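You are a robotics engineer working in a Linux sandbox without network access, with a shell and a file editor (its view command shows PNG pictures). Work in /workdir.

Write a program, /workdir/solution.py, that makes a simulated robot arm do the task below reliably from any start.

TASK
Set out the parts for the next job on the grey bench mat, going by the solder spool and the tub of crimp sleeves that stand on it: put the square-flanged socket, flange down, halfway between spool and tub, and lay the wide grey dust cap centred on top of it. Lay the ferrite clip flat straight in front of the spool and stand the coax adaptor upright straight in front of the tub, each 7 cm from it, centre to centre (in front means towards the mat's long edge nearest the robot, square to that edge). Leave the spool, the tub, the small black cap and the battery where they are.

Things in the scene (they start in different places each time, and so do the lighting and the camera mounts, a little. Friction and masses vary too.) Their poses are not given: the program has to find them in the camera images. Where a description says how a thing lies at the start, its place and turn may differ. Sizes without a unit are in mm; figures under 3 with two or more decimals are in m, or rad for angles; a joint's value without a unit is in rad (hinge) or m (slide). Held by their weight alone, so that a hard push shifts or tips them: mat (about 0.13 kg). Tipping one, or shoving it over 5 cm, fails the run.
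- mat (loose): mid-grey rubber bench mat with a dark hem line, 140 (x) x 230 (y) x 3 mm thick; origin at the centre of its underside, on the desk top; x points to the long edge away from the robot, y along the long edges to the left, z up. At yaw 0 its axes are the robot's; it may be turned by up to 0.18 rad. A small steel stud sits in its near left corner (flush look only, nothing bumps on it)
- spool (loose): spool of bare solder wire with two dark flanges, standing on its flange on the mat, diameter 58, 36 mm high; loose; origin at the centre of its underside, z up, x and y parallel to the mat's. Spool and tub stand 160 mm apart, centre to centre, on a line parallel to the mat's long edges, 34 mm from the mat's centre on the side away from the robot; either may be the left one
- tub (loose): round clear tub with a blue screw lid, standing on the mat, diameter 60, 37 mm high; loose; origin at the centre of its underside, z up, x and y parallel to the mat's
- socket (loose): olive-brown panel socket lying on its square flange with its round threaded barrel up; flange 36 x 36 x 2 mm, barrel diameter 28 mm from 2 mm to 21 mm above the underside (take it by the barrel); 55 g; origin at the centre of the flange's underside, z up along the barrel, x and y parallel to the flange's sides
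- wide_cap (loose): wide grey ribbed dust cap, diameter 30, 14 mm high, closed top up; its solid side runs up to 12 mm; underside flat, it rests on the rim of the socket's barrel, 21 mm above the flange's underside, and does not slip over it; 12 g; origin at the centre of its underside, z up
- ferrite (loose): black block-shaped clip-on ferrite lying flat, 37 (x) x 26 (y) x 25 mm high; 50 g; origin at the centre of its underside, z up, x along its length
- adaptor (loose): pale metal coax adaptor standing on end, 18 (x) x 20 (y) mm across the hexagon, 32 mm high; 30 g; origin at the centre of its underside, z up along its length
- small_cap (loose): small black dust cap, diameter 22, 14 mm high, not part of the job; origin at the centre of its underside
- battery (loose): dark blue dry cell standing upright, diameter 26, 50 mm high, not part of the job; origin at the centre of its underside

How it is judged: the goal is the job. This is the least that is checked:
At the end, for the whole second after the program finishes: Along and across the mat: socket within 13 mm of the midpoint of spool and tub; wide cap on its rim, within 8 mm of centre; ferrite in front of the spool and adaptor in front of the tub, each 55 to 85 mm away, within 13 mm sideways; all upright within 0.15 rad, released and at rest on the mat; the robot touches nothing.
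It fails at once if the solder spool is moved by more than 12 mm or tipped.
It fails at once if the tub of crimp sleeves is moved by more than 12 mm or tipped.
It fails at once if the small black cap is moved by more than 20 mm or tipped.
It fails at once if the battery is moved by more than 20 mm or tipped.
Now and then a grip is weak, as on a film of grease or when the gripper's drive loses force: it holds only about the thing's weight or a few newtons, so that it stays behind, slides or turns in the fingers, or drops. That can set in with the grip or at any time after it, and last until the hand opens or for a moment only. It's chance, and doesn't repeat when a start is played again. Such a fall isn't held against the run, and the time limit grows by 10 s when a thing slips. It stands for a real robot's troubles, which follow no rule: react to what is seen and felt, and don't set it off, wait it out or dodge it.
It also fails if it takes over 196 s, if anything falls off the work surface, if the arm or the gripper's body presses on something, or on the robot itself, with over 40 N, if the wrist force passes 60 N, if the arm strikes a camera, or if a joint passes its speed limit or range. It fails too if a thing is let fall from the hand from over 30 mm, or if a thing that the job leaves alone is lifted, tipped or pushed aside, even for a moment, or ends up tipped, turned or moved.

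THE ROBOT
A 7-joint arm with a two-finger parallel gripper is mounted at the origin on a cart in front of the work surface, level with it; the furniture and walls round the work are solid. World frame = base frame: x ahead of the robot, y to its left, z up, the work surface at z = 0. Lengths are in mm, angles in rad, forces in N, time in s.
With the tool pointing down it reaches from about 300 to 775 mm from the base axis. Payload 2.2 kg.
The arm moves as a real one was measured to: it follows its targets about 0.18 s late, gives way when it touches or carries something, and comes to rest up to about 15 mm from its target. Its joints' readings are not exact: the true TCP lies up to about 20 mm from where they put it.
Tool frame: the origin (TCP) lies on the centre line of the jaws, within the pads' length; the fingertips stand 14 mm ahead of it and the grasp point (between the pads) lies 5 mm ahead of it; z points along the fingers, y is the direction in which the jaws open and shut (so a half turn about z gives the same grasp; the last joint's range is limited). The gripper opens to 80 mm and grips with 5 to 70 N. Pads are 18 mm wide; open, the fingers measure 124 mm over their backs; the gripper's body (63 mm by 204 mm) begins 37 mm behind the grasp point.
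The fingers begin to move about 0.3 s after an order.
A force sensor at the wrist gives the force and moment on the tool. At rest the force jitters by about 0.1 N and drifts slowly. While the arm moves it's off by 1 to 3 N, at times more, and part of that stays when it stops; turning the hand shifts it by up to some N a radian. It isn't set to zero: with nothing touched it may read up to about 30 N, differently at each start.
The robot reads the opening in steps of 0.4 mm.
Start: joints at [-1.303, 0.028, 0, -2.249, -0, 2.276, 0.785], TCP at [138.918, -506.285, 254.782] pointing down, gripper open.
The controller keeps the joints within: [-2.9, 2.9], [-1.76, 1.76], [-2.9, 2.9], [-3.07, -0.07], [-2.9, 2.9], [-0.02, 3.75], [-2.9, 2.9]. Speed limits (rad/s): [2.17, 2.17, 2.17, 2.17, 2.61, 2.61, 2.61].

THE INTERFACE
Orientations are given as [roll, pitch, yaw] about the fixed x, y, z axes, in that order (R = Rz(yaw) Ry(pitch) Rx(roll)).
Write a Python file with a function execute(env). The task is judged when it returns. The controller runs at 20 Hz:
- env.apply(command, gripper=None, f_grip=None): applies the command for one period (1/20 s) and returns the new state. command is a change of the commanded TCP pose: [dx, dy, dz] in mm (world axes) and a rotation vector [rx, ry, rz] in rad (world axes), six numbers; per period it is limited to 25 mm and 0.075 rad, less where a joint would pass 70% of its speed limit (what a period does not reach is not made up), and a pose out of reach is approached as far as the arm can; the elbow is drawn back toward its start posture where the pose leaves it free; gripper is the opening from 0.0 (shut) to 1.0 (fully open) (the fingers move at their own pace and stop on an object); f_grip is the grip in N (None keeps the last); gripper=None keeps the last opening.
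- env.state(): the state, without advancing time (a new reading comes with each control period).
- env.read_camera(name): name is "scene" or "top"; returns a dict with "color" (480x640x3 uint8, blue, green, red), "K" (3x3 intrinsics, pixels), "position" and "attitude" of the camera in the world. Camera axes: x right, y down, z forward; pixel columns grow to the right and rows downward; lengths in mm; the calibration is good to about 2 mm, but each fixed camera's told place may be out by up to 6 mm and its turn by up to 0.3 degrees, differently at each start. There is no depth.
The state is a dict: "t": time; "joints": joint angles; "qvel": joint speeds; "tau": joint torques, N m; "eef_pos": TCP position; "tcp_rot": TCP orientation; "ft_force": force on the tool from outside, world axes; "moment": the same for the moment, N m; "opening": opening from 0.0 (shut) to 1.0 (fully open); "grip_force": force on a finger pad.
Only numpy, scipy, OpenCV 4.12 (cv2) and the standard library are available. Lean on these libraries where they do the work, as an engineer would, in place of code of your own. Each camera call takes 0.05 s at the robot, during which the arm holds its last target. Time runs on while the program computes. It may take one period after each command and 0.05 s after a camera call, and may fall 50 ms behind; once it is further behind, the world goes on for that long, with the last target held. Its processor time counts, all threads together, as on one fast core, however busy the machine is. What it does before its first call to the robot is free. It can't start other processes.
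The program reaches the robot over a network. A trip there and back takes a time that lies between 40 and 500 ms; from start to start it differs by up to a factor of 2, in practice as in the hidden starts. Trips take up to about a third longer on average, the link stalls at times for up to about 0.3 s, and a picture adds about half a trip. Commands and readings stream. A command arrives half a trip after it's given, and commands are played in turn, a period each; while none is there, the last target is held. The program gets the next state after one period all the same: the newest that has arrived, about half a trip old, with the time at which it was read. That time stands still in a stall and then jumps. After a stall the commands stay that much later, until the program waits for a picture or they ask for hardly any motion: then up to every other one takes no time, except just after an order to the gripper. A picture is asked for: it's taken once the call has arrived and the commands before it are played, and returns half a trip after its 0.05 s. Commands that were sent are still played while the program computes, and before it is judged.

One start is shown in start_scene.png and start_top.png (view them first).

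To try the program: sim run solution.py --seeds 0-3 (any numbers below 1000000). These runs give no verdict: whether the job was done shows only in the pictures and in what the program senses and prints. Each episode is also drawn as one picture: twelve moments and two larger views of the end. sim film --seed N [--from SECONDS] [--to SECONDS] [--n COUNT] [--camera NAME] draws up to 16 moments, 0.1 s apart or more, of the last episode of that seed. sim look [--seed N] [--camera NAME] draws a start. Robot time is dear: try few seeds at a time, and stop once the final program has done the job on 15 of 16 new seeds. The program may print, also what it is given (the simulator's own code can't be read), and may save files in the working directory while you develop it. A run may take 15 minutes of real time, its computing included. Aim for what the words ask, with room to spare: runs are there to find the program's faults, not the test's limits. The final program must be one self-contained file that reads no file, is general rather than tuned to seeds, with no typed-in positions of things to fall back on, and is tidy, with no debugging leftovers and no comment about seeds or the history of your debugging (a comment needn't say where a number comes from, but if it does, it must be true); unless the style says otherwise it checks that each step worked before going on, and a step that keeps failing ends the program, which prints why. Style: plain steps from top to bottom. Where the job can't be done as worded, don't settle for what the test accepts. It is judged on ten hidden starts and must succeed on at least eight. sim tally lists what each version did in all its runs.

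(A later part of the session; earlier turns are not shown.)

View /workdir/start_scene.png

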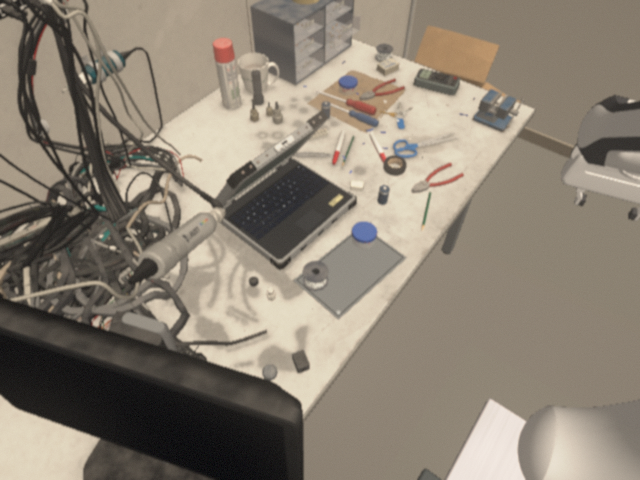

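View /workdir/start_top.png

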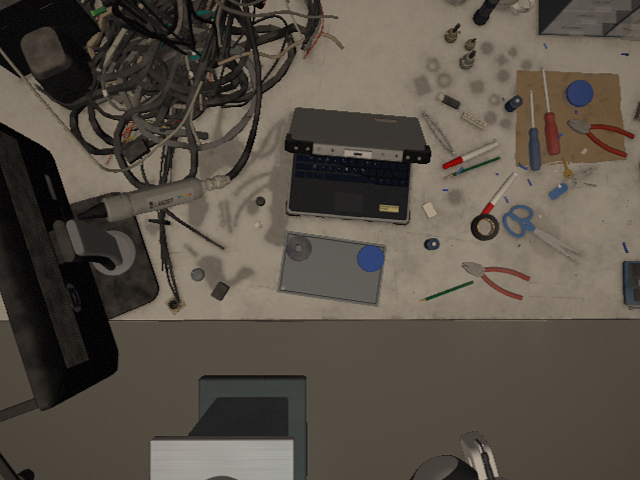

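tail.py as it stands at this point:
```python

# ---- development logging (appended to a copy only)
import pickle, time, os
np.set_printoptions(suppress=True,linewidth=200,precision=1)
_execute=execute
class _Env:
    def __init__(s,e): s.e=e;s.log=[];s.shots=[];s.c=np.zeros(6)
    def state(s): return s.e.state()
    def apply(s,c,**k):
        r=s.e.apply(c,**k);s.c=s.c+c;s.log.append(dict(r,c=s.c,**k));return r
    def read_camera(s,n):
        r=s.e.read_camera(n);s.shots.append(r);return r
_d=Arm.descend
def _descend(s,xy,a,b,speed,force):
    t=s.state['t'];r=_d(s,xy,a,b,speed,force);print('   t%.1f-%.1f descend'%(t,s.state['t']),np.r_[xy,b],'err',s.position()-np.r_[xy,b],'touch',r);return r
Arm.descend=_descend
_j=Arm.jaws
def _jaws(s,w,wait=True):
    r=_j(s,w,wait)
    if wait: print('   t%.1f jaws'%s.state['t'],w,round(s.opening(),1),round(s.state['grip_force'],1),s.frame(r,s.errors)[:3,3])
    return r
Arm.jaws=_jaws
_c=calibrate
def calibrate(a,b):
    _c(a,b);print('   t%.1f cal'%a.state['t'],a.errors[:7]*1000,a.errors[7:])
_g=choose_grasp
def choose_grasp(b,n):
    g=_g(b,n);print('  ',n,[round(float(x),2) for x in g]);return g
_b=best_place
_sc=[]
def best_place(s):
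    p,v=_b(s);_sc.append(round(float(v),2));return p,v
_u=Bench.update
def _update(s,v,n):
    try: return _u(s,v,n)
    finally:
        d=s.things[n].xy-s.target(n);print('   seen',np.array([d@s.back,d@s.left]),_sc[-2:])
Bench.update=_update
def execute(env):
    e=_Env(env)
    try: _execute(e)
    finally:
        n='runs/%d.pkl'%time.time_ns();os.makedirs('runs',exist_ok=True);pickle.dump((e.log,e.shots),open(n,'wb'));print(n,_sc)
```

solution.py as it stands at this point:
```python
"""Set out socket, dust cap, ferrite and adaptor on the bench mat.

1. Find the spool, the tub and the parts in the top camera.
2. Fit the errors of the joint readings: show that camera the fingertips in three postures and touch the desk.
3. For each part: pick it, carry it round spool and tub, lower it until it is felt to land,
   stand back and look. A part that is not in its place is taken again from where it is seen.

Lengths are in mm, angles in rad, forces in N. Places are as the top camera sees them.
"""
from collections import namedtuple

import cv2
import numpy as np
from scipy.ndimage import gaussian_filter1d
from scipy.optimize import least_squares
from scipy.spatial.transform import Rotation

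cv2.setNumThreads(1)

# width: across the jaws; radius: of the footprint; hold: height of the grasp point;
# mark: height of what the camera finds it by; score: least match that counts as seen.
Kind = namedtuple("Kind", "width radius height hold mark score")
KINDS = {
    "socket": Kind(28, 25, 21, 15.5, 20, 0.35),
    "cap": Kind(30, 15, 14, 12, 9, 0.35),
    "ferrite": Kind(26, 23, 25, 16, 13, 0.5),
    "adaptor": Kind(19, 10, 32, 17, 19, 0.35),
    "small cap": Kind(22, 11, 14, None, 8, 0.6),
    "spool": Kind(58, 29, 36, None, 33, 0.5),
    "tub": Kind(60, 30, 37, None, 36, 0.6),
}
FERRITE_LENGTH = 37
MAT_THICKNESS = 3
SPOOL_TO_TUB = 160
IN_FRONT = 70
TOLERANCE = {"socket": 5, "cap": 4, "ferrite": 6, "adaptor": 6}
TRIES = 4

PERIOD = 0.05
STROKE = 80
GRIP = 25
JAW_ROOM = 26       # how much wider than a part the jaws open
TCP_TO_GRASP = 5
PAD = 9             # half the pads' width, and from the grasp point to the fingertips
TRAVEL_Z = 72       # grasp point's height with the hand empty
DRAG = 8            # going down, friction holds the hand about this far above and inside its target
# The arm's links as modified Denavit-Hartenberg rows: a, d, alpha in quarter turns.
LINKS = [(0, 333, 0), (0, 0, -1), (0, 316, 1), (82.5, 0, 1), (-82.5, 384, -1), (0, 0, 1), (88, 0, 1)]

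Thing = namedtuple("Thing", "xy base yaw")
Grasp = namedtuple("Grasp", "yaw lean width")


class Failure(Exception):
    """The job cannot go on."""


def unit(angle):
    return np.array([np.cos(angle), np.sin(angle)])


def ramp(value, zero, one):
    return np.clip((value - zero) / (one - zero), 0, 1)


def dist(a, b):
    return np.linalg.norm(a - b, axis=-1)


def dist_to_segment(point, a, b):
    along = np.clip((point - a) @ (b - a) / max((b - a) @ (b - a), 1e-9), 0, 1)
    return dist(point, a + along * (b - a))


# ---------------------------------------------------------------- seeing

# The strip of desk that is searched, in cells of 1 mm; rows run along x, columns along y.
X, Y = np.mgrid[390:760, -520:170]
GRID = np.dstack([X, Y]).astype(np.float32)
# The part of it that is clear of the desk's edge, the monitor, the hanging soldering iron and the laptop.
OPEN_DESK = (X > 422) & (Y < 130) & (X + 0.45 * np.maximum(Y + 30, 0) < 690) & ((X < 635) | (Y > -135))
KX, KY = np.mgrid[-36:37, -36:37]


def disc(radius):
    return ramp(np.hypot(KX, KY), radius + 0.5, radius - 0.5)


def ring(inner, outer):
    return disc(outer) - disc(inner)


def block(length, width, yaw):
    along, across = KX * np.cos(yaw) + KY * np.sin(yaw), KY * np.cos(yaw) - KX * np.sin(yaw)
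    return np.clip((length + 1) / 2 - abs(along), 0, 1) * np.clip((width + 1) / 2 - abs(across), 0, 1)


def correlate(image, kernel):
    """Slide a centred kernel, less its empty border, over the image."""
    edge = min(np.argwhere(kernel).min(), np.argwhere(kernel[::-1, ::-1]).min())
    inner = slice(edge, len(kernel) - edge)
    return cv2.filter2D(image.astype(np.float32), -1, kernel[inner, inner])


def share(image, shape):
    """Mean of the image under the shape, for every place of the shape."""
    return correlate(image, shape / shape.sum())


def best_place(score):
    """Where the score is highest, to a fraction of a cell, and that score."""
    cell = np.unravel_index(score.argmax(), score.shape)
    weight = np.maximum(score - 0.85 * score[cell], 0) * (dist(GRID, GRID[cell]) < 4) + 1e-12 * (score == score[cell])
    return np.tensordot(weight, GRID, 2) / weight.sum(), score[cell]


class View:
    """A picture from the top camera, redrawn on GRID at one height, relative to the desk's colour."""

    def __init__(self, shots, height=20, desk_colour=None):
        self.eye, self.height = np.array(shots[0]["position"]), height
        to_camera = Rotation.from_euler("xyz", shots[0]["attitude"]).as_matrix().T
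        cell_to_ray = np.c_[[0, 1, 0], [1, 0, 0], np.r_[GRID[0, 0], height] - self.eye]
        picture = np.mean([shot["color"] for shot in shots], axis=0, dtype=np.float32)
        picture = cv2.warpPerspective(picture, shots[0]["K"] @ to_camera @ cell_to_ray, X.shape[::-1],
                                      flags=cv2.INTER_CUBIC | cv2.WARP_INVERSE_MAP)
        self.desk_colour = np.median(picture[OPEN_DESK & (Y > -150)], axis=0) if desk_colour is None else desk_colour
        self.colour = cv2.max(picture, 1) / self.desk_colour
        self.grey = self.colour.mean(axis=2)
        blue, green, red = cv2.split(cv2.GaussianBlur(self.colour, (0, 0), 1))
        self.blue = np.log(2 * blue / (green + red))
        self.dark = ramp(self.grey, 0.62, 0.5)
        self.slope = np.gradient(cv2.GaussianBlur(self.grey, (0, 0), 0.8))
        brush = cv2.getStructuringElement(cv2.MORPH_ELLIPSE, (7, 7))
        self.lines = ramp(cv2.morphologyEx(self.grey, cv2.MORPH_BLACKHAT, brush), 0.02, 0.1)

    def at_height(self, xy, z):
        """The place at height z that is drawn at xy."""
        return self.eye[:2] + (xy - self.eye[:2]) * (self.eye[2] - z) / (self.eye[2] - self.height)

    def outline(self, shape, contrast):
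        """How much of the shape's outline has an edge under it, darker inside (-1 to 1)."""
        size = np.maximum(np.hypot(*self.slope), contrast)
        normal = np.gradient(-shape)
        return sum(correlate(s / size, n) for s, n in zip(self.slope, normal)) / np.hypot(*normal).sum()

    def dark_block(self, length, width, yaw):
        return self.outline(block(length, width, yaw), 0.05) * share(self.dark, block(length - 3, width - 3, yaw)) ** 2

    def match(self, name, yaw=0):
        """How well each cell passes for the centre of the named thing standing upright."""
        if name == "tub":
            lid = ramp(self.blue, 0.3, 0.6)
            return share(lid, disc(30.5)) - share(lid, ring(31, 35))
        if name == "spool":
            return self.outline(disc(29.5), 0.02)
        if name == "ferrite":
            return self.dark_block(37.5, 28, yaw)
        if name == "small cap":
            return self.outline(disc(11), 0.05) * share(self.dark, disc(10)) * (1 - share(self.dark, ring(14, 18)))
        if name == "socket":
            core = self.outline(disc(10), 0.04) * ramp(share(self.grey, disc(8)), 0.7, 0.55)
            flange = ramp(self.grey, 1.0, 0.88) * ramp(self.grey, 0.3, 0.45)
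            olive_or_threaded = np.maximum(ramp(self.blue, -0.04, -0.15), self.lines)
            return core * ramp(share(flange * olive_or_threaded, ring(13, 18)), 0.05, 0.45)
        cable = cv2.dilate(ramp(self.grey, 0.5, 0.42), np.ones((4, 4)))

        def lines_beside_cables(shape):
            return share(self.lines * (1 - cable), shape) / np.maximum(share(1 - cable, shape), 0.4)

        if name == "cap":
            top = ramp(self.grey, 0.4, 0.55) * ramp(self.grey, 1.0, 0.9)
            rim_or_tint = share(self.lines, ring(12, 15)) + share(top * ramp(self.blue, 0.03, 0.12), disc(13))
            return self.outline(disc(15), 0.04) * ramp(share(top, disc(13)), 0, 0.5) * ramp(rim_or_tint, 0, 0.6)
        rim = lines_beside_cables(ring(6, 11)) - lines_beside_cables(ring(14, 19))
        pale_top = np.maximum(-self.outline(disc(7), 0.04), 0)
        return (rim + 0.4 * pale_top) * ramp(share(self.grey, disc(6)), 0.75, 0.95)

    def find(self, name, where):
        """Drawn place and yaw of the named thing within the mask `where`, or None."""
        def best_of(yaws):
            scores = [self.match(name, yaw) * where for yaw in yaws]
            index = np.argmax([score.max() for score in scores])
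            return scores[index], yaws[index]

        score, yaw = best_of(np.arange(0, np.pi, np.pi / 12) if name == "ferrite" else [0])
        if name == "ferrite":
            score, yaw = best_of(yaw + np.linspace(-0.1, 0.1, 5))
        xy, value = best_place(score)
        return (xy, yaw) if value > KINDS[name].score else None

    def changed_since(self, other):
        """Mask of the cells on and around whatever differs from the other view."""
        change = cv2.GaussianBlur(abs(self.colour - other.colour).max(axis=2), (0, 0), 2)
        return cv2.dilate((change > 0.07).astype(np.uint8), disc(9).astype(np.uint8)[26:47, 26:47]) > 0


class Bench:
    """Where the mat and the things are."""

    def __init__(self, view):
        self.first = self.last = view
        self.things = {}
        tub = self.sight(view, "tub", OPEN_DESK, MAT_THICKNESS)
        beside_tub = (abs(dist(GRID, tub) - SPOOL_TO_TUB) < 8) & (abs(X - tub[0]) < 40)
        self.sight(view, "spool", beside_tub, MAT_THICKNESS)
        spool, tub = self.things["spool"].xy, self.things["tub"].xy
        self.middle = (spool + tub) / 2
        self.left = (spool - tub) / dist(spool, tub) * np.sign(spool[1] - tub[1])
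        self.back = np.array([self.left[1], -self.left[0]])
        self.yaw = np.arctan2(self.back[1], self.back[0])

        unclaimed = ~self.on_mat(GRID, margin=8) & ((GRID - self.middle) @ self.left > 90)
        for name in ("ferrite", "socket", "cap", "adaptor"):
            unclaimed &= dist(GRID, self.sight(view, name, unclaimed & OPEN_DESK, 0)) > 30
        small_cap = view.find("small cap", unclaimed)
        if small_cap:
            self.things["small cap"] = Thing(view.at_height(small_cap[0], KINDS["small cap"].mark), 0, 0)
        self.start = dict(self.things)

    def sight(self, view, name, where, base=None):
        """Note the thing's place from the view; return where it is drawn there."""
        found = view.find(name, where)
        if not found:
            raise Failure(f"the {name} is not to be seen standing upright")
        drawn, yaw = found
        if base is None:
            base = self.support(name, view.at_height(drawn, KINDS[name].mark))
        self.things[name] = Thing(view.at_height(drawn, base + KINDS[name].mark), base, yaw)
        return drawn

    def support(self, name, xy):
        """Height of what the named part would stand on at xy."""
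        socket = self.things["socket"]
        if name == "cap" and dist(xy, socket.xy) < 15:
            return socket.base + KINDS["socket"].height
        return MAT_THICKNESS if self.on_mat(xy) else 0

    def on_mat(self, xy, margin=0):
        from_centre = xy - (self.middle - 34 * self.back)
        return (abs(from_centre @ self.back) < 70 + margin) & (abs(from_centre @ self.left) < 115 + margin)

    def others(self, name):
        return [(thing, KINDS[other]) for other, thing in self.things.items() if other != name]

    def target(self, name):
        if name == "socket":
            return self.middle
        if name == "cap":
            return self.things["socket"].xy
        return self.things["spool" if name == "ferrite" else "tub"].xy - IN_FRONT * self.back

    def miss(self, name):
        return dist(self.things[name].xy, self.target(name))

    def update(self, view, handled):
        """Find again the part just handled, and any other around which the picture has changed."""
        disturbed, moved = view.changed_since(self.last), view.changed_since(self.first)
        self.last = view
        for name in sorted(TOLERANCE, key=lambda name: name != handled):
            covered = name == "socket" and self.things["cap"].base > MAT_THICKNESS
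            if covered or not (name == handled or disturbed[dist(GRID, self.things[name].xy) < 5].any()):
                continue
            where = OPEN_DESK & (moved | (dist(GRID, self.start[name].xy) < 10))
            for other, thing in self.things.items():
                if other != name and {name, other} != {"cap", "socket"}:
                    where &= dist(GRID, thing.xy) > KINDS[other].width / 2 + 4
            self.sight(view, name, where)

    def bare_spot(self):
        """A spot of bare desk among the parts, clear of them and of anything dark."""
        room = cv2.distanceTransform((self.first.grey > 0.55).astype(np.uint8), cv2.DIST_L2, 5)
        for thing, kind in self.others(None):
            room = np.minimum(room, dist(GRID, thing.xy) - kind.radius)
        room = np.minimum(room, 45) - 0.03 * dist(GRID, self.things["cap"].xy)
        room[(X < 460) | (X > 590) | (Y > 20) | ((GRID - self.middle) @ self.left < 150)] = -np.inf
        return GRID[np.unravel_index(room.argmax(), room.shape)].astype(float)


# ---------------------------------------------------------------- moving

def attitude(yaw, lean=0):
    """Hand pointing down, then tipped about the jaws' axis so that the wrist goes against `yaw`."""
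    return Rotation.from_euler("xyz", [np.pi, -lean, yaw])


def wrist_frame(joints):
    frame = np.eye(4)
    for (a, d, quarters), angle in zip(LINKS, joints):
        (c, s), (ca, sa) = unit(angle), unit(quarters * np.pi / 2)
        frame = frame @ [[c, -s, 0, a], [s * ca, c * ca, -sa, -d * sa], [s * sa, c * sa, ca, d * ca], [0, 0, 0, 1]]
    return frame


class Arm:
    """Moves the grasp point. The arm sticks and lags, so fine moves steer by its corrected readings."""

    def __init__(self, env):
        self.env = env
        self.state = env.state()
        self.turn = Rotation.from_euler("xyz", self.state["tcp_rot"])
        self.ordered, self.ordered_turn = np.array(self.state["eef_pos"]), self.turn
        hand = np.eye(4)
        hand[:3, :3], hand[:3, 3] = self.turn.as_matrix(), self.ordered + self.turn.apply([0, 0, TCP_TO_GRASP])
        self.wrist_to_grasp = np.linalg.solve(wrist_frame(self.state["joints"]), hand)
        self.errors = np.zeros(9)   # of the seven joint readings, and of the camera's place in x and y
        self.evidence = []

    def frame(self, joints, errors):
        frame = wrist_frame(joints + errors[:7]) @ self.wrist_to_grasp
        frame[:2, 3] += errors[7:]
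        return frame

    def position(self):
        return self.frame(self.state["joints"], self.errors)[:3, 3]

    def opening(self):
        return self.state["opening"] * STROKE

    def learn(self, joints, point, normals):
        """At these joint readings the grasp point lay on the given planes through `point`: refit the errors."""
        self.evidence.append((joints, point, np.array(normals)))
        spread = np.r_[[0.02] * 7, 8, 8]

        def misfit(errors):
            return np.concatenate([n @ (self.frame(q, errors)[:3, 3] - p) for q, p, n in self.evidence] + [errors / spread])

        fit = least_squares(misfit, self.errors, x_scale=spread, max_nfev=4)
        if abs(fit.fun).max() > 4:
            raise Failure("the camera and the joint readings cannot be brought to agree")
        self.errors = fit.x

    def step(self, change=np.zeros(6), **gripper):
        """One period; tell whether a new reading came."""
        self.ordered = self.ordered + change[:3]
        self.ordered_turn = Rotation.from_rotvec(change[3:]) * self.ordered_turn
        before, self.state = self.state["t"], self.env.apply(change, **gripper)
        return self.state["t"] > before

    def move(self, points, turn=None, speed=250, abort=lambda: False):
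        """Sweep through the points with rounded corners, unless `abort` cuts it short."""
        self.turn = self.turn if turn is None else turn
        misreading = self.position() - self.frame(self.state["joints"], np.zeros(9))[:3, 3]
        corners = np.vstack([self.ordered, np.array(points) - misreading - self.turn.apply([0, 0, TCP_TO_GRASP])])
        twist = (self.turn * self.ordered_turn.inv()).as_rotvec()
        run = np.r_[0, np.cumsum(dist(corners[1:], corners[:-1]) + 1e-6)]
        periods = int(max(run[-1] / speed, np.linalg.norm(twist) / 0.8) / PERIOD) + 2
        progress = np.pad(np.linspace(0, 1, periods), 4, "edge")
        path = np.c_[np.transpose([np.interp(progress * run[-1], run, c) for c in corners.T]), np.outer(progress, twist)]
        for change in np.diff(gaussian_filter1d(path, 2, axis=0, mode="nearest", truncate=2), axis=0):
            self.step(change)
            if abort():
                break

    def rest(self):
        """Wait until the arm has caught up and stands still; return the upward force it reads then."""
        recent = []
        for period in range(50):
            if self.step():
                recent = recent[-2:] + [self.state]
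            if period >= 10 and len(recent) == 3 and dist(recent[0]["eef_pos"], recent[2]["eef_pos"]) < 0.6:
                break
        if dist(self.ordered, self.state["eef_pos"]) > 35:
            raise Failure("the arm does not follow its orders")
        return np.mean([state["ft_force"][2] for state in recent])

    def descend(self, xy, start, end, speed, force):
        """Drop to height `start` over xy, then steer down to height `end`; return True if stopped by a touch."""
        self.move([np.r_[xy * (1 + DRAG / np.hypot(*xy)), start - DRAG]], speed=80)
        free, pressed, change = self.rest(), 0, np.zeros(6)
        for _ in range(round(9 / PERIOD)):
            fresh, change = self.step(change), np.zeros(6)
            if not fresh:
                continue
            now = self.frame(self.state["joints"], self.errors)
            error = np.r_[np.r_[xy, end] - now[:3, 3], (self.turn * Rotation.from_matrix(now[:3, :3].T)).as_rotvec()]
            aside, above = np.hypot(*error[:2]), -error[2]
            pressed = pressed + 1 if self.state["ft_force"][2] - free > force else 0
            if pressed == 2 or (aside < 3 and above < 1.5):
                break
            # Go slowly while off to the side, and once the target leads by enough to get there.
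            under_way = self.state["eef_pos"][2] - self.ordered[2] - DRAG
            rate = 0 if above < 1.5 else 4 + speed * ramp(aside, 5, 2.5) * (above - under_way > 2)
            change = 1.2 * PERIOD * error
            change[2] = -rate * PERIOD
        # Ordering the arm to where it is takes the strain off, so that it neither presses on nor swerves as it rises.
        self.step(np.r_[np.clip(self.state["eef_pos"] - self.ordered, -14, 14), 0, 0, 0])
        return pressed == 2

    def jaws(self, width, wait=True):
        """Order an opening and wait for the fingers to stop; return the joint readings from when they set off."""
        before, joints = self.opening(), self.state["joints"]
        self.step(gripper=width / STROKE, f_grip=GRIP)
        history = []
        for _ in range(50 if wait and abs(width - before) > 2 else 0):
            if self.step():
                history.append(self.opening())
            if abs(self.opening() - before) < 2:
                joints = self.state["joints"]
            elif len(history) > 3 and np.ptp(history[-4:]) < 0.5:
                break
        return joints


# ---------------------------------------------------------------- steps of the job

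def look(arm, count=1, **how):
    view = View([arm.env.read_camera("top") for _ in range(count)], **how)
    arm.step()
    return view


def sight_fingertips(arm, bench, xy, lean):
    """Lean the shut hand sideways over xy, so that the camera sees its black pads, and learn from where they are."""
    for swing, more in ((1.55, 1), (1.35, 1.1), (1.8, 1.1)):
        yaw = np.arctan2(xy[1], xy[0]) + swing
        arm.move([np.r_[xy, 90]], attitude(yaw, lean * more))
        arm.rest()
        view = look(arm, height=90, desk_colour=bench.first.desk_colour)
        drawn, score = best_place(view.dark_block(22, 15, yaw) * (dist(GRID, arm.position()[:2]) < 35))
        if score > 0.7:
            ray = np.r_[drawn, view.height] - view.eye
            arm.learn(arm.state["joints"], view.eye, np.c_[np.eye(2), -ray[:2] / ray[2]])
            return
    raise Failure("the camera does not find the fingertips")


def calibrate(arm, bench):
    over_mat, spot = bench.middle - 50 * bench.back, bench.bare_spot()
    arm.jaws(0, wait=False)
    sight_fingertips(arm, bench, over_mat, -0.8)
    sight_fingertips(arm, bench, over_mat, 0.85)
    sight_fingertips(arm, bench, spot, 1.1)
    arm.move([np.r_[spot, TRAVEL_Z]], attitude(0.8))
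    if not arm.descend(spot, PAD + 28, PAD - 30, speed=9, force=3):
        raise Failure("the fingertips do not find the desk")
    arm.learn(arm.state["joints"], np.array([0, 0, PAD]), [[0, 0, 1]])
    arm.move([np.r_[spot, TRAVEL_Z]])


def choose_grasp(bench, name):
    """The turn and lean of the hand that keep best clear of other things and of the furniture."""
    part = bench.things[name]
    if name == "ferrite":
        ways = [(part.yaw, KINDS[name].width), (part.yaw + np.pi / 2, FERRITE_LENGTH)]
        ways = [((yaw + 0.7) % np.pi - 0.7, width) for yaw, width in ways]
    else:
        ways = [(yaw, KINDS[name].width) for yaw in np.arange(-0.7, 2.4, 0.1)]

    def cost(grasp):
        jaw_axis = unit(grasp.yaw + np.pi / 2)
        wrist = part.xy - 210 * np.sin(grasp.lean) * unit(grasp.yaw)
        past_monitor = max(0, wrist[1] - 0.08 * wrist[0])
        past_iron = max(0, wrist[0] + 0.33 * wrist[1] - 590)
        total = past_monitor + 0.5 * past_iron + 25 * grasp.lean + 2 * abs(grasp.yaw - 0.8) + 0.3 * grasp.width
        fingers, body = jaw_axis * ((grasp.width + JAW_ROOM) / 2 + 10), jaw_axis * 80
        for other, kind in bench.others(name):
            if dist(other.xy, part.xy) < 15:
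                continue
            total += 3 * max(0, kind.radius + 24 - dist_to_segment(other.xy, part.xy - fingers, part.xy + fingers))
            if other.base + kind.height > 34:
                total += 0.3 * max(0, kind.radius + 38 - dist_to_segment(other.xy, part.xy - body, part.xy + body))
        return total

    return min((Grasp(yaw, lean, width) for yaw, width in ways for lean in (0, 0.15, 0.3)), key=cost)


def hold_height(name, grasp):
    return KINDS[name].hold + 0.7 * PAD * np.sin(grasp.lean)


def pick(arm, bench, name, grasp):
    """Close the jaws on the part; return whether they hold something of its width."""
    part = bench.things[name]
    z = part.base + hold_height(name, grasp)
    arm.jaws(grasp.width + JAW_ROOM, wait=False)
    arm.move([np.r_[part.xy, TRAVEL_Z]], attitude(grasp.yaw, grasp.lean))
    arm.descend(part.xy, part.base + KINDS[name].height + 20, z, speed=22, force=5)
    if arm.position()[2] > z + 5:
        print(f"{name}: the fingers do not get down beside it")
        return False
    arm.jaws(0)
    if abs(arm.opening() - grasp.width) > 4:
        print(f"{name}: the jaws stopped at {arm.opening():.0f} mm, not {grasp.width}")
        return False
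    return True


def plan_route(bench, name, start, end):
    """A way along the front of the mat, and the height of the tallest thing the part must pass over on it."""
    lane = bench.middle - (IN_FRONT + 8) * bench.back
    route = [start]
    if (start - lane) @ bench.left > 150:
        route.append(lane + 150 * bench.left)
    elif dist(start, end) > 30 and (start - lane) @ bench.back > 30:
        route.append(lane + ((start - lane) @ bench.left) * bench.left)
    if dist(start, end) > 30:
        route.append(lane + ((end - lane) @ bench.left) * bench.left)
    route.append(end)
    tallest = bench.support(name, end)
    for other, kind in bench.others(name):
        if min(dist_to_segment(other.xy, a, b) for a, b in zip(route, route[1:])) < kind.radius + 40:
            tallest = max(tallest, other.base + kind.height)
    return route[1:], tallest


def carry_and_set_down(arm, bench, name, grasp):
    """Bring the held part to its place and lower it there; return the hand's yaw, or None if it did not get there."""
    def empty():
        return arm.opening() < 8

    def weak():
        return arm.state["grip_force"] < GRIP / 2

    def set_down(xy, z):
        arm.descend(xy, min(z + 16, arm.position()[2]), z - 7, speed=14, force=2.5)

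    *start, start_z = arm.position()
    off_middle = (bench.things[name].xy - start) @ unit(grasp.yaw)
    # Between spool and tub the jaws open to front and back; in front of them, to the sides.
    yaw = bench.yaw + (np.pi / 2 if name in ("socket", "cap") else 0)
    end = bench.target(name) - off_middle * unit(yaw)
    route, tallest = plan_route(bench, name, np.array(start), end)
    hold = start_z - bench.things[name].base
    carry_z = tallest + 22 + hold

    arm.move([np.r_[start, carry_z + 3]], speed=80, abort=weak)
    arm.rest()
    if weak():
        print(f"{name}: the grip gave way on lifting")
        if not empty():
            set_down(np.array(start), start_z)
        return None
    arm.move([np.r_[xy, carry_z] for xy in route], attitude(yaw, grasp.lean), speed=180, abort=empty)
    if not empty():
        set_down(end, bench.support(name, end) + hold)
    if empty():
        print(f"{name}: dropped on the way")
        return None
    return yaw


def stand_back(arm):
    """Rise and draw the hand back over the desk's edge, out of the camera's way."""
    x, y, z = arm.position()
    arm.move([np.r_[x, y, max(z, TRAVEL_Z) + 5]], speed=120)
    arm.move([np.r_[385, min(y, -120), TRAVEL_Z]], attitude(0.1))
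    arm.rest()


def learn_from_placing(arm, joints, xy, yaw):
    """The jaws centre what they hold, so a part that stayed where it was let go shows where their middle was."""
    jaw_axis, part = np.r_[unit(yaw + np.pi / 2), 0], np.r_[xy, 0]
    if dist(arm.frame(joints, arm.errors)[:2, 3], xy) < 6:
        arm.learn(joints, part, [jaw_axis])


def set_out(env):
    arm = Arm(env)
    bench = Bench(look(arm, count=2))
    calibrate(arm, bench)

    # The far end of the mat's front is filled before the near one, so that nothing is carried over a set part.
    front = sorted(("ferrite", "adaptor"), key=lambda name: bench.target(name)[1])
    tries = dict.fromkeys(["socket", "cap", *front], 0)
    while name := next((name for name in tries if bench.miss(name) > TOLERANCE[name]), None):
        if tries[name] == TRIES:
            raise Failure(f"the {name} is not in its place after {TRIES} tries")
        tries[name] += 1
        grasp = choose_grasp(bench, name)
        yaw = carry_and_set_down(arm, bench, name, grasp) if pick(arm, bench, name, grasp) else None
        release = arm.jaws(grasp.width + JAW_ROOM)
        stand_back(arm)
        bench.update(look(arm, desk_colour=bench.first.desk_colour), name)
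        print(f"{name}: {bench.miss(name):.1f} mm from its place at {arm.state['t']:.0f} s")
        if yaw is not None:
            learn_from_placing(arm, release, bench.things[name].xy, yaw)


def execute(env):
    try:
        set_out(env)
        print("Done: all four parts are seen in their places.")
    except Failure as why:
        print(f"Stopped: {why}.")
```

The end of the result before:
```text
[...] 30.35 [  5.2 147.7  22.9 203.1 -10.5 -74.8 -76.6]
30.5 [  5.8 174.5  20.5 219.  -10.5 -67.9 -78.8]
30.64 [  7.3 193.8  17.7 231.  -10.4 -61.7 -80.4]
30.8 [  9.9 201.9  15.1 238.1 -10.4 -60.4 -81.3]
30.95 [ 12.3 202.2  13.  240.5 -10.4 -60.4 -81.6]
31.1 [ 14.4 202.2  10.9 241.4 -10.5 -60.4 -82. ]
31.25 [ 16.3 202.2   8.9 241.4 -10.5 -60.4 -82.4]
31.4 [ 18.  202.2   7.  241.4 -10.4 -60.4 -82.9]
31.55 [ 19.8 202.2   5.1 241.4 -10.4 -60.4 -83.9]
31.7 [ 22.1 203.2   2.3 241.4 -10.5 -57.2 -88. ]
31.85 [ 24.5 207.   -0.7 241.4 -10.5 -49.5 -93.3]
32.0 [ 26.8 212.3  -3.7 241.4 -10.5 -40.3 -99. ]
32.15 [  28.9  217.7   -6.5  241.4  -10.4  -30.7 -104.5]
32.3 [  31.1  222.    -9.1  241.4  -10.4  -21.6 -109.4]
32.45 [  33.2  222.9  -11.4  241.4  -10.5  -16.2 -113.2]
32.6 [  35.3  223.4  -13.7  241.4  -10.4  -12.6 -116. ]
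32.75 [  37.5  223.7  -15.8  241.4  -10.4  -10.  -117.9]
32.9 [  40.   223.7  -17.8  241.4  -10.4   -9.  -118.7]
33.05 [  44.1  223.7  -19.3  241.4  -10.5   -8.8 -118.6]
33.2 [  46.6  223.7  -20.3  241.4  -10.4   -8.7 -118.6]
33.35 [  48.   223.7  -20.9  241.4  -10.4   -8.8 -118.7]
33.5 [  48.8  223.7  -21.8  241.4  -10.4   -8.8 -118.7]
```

```bash
cd /workdir; python3 - <<'E'
s=open('solution.py').read()
def rep(a,b):
    global s
    assert s.count(a)==1,a
    s=s.replace(a,b)
def between(a,b,new):
    global s
    i=s.index(a);j=s.index(b,i);s=s[:i]+new+s[j:]
between("    def descend(","    def jaws(",'''    def descend(self, xy, start, end, speed, force, feel=0):
        """From short_of(xy), drop to height `start`, steer down to `end` and feel `feel` further.

        Returns True if a touch stopped it.
        """
        self.move([np.r_[short_of(xy, -2), start]], speed=80)
        free, pressed, change = self.rest(), 0, np.zeros(6)
        for _ in range(round(10 / PERIOD)):
            fresh, change = self.step(change), np.zeros(6)
            if not fresh:
                continue
            now = self.frame(self.state["joints"], self.errors)
            error = np.r_[np.r_[xy, end] - now[:3, 3], (self.turn * Rotation.from_matrix(now[:3, :3].T)).as_rotvec()]
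            aside, above = np.hypot(*error[:2]), -error[2]
            lead = self.state["eef_pos"][2] - self.ordered[2]
            pressed = pressed + 1 if self.state["ft_force"][2] - free > force else 0
            if pressed == 2:
                self.step(np.array([0, 0, min(lead + 2, 20), 0, 0, 0]))
                return True
            if above + feel < 2 and aside < 3.5:
                break
            # Creep while off to the side, and once the target leads the hand by enough to bring it there.
            rate = 0 if above + feel < 2 else CREEP + speed * ramp(aside, 6, 3) * (above - lead + DRAG > 2)
            change = 1.2 * PERIOD * error
            change[2] = -rate * PERIOD
        return False

    def rise(self, z, abort=lambda: False):
        """Go straight up, first taking off the outward pull that would make the hand swerve."""
        xy = self.position()[:2]
        outward = xy / np.hypot(*xy)
        self.step(np.r_[outward * np.clip((self.state["eef_pos"] - self.ordered)[:2] @ outward, -10, 0), 0, 0, 0, 0])
        self.move([np.r_[short_of(xy, 3), z]], speed=90, abort=abort)

''')
rep("def wrist_frame(",'''def short_of(xy, by=16):
    """A point nearer the robot. Coming outward from it turns the joints the way going down does, so none sticks."""
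    return xy * (1 - by / np.hypot(*xy))


def wrist_frame(''')
rep("DRAG = 8            # going down, friction holds the hand about this far above and inside its target","CREEP = 5           # mm/s\nDRAG = 5            # going down, friction holds the hand about this far above its target")
rep('''    arm.move([np.r_[spot, TRAVEL_Z]], attitude(0.8))
    if not arm.descend(spot, PAD + 28, PAD - 30, speed=9, force=3):''','''    arm.move([np.r_[short_of(spot), TRAVEL_Z]], attitude(0.8))
    if not arm.descend(spot, PAD + 20, PAD - 30, speed=9, force=3):''')
rep("    arm.move([np.r_[spot, TRAVEL_Z]])\n","    arm.rise(TRAVEL_Z)\n")
rep("arm.move([np.r_[part.xy, TRAVEL_Z]], attitude","arm.move([np.r_[short_of(part.xy), TRAVEL_Z]], attitude")
rep("KINDS[name].height + 20, z, speed=22","KINDS[name].height + 18, z, speed=20")
rep("    route.append(end)\n","    route += [short_of(end), end]\n")
rep("return route[1:], tallest","return route[1:-1], tallest")
rep("arm.descend(xy, min(z + 16, arm.position()[2]), z - 7, speed=14, force=2.5)","arm.descend(xy, min(z + 18, arm.position()[2]), z + 1, speed=14, force=2.5, feel=7)")
rep("arm.move([np.r_[start, carry_z + 3]], speed=80, abort=weak)","arm.rise(carry_z + 3, abort=weak)")
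rep("    *start, start_z = arm.position()\n","    start, start_z = arm.position()[:2], arm.position()[2]\n")
s=s.replace("np.array(start)","start")
rep("    arm.move([np.r_[x, y, max(z, TRAVEL_Z) + 5]], speed=120)\n","    arm.rise(max(z, TRAVEL_Z) + 5)\n")
rep("    x, y, z = arm.position()","    _, y, z = arm.position()")
rep("Kind(28, 25, 21, 15.5,","Kind(28, 25, 21, 18,");rep("Kind(26, 23, 25, 16,","Kind(26, 23, 25, 18,");rep("Kind(19, 10, 32, 17,","Kind(19, 10, 32, 19,");rep("Kind(30, 15, 14, 12,","Kind(30, 15, 14, 12.5,")
rep('{"socket": 5, "cap": 4, "ferrite": 6, "adaptor": 6}','{"socket": 6, "cap": 4.5, "ferrite": 7, "adaptor": 7}')
between("        tub = self.sight(view","        unclaimed =","        self.find_mat(view)\n")
rep("    def sight(self, view",'''    def find_mat(self, view):
        """The mat's place and axes follow from the spool and the tub."""
        tub = self.sight(view, "tub", OPEN_DESK, MAT_THICKNESS)
        beside_tub = (abs(dist(GRID, tub) - SPOOL_TO_TUB) < 8) & (abs(X - tub[0]) < 40)
        self.sight(view, "spool", beside_tub, MAT_THICKNESS)
        spool, tub = self.things["spool"].xy, self.things["tub"].xy
        self.middle = (spool + tub) / 2
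        self.left = (spool - tub) / dist(spool, tub) * np.sign(spool[1] - tub[1])
        self.back = np.array([self.left[1], -self.left[0]])
        self.yaw = np.arctan2(self.back[1], self.back[0])

    def sight(self, view''')
rep('''        self.last = view
        for name in sorted(TOLERANCE, key=lambda name: name != handled):
''','''        self.last, old_middle = view, self.middle
        self.find_mat(view)
        for name in TOLERANCE:
            if self.things[name].base > 0:
                self.things[name] = self.things[name]._replace(xy=self.things[name].xy + self.middle - old_middle)
        for name in sorted(TOLERANCE, key=lambda name: name != handled):
''')
open('solution.py','w').write(s)
s=open('tail.py').read()
s=s.replace("def _descend(s,xy,a,b,speed,force):","def _descend(s,xy,a,b,speed,force,feel=0):").replace("_d(s,xy,a,b,speed,force)","_d(s,xy,a,b,speed,force,feel)")
s=s.replace("_sc[-2:])","_sc[-1:],'mat',s.middle-(s.start['tub'].xy+s.start['spool'].xy)/2)")
open('tail.py','w').write(s)
E
cat solution.py tail.py > dev.py; mv runs/* old; sim run dev.py --seeds 6-8
```

```text
seed 6: ran (97.84 s, 2.15 s of it while the program computed)
  peaks (forces smoothed over 0.04 s; joint_speed as a share of its limit): {'wrist_N': 8.57, 'joint_speed': 0.62}
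  printed:
       t15.6-19.9 descend [498.  20. -21.] err [ 0.5  0.3 30.6] touch True
       t21.1 cal [ 0.2 10.2  8.2 -9.7 13.7  3.6 -0. ] [-1.2 -1.6]
       socket [0.5, 0.0, 28.0]
       t22.2-25.9 descend [ 460.5 -143.7   18. ] err [-0.  -0.   1.5] touch False
       t27.0 jaws 0 26.2 24.9 [ 461.3 -143.8   15.6]
       t30.3-33.9 descend [ 563.5 -300.3   19.6] err [ 0.9 -0.6 -0.9] touch True
       t35.0 jaws 54 53.8 0.0 [ 565.6 -301.6   19.4]
       seen [ 1.6 -0.5] [0.96] mat [0. 0.]
    socket: 1.6 mm from its place at 39 s
       cap [1.2, 0.3, 30.0]
       t41.6-45.0 descend [498.5  95.5  14.4] err [-0.3  0.3  1.7] touch False
       t46.0 jaws 0 28.0 24.9 [499.1  96.4  13. ]
       t50.6-54.9 descend [ 565.1 -300.    38. ] err [ 0.8 -0.7 -1.6] touch True
       t56.0 jaws 56 56.0 0.0 [ 567.  -301.6   37.4]
       seen [1.2 1.6] [0.86] mat [-0. -0.]
    cap: 2.0 mm from its place at 60 s
       adaptor [0.8, 0.0, 19.0]
       t61.7-65.3 descend [ 578.1 -128.6   19. ] err [-0.4 -0.2  1.5] touch False
       t66.3 jaws 0 17.7 25.0 [ 578.5 -129.2   17.3]
       t69.9-73.9 descend [ 490.2 -378.    21.3] err [ 1.  -0.9 -1. ] touch True
       t75.0 jaws 45 45.0 0.0 [ 492.1 -379.4   20.9]
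       seen [ 2.  -1.1] [0.52] mat [0. 0.]
    adaptor: 2.3 mm from its place at 78 s
       ferrite [0.36, 0.0, 26.0]
       t80.3-83.8 descend [565. -13.  18.] err [-0.4 -0.4  1.9] touch False
       t84.8 jaws 0 25.8 24.6 [565.5 -13.   16.7]
       t87.8-91.7 descend [ 497.2 -218.3   20.7] err [ 1.2 -0.3 -1.1] touch True
       t92.7 jaws 52 52.0 0.0 [ 498.9 -219.4   20. ]
       seen [ 2.8 -0.4] [0.87] mat [0. 0.]
    ferrite: 2.9 mm from its place at 96 s
    Done: all four parts are seen in their places.
    runs/1799220842210422931.pkl [0.91, 0.9, 0.91, 0.94, 0.76, 0.64, 0.97, 0.94, 0.93, 0.99, 0.91, 0.9, 0.96, 0.91, 0.9, 0.86, 0.91, 0.9, 0.52, 0.91, 0.9, 0.87]
seed 7: ran (105.35 s, 2.27 s of it while the program computed)
  peaks (forces smoothed over 0.04 s; joint_speed as a share of its limit): {'wrist_N': 8.25, 'joint_speed': 0.56}
  printed:
       t15.6-20.2 descend [513. -32. -21.] err [ 0.4  1.5 28.7] touch True
       t21.3 cal [  0.7   8.6   5.6 -14.1  15.3   7.1  -0. ] [-0.3 -1.4]
       socket [0.8, 0.0, 28.0]
       t22.0-25.6 descend [575.1   5.1  18. ] err [-0.2 -0.4  1.6] touch False
       t26.7 jaws 0 26.2 24.9 [575.9   4.8  15.9]
       t30.5-34.8 descend [ 547.9 -268.3   19.9] err [ 1.6 -1.6 -1.1] touch True
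       t35.9 jaws 54 53.8 0.0 [ 549.8 -270.1   18.9]
       seen [ 2.  -0.3] [0.96] mat [-0.  0.]
    socket: 2.0 mm from its place at 40 s
       cap [1.1, 0.3, 30.0]
       t42.4-47.5 descend [453.8  84.7  14.4] err [2.1 1.1 1.9] touch False
       t48.8 jaws 0 27.7 24.8 [454.2  91.   11.2]
       t53.7-58.2 descend [ 550.6 -260.7   36.1] err [ 1.8 -1.1 -1.8] touch True
       t59.6 jaws 56 56.0 0.0 [ 554.3 -262.3   34.4]
       seen [3.4 2.5] [0.8] mat [0. 0.]
    cap: 4.3 mm from its place at 64 s
       ferrite [-0.31, 0.0, 26.0]
       t66.0-69.7 descend [469.8  20.6  18. ] err [-0.   1.4  1. ] touch False
       t70.8 jaws 0 25.8 25.0 [470.4  22.   15.1]
       t74.8-79.3 descend [ 470.8 -341.1   19.1] err [ 1.3 -1.3 -1. ] touch True
       t80.5 jaws 52 52.0 0.0 [ 472.6 -342.7   18.4]
       seen [4.2 0.4] [0.95] mat [-0.  0.]
    ferrite: 4.2 mm from its place at 84 s
       adaptor [0.8, 0.0, 19.0]
       t86.0-89.8 descend [562.9 -99.3  19. ] err [0.2 0.  1.1] touch False
       t91.0 jaws 0 18.1 25.0 [563.6 -99.4  16.4]
       t94.3-99.2 descend [ 486.2 -182.9   20.4] err [ 0.9 -0.5 -1.3] touch True
       t100.3 jaws 45 45.0 0.0 [ 488.2 -183.4   19.7]
       seen [0.5 0.3] [0.69] mat [-0.  0.]
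    adaptor: 0.6 mm from its place at 104 s
    Done: all four parts are seen in their places.
    runs/1799220856840703415.pkl [0.92, 0.9, 0.94, 0.79, 0.81, 0.71, 0.96, 0.95, 0.95, 0.96, 0.92, 0.9, 0.96, 0.92, 0.9, 0.8, 0.92, 0.9, 0.95, 0.92, 0.91, 0.69]
seed 8: ran (98.91 s, 2.07 s of it while the program computed)
  peaks (forces smoothed over 0.04 s; joint_speed as a share of its limit): {'wrist_N': 7.46, 'joint_speed': 0.54}
  printed:
       t14.4-18.4 descend [ 522. -103.  -21.] err [ 0.4  0.7 32.5] touch True
       t19.6 cal [-4.7 12.2  8.4 -3.8 14.4 -3.5  0. ] [-0.9 -0.2]
       socket [0.8, 0.0, 28.0]
       t20.4-23.6 descend [490.9 -40.   18. ] err [-0.5 -0.5  1.9] touch False
       t24.7 jaws 0 25.8 24.9 [491.4 -40.3  16.6]
       t28.2-32.2 descend [ 567.3 -249.1   20.6] err [ 1.2 -0.8 -0.8] touch True
       t33.3 jaws 54 53.8 0.0 [ 569.5 -250.    20.4]
       seen [1.5 0.5] [0.96] mat [-0. -0.]
    socket: 1.6 mm from its place at 38 s
       cap [0.6, 0.0, 30.0]
       t39.1-42.4 descend [446.1 -88.7  12.5] err [-0.5  0.   1.6] touch False
       t43.4 jaws 0 28.0 25.0 [446.6 -88.8  10.6]
       t47.0-50.8 descend [ 568.8 -248.3   35.6] err [ 1.3 -0.7 -0.7] touch True
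       t51.9 jaws 56 56.0 0.0 [ 571.2 -249.4   35.6]
       seen [1.8 0.3] [0.82] mat [-0. -0.]
    cap: 1.8 mm from its place at 56 s
       adaptor [0.8, 0.0, 19.0]
       t58.0-61.6 descend [574.7  -9.1  19. ] err [-0.2 -0.2  1.5] touch False
       t62.7 jaws 0 17.3 25.0 [575.3  -9.5  17.4]
       t66.6-70.8 descend [ 506.1 -336.2   21.4] err [ 1. -1. -1.] touch True
       t71.9 jaws 45 45.0 0.0 [ 508.  -337.3   20.9]
       seen [ 3.8 -2.5] [0.59] mat [-0. -0.]
    adaptor: 4.6 mm from its place at 75 s
       ferrite [1.05, 0.3, 37.0]
       t77.4-83.5 descend [454.3  95.5  19.9] err [-1.4  2.8  1.2] touch False
       t84.5 jaws 0 35.8 24.9 [449.4 103.3  14.3]
       t88.4-92.7 descend [ 495.3 -176.5   18. ] err [ 1.3 -0.5 -0.7] touch True
       t93.8 jaws 63 63.0 0.0 [ 497.4 -176.6   17.7]
       seen [2.5 0.7] [0.9] mat [0. 0.]
    ferrite: 2.6 mm from its place at 97 s
    Done: all four parts are seen in their places.
    runs/1799220847524915572.pkl [0.92, 0.93, 0.85, 0.97, 0.98, 0.72, 0.97, 0.94, 0.94, 0.92, 0.92, 0.93, 0.96, 0.92, 0.93, 0.82, 0.92, 0.93, 0.59, 0.92, 0.93, 0.9]
seed 6 drawn, picture: /workdir/pics/film_26_6.png
seed 7 drawn, picture: /workdir/pics/film_26_7.png
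seed 8 drawn, picture: /workdir/pics/film_26_8.png
3 run
```

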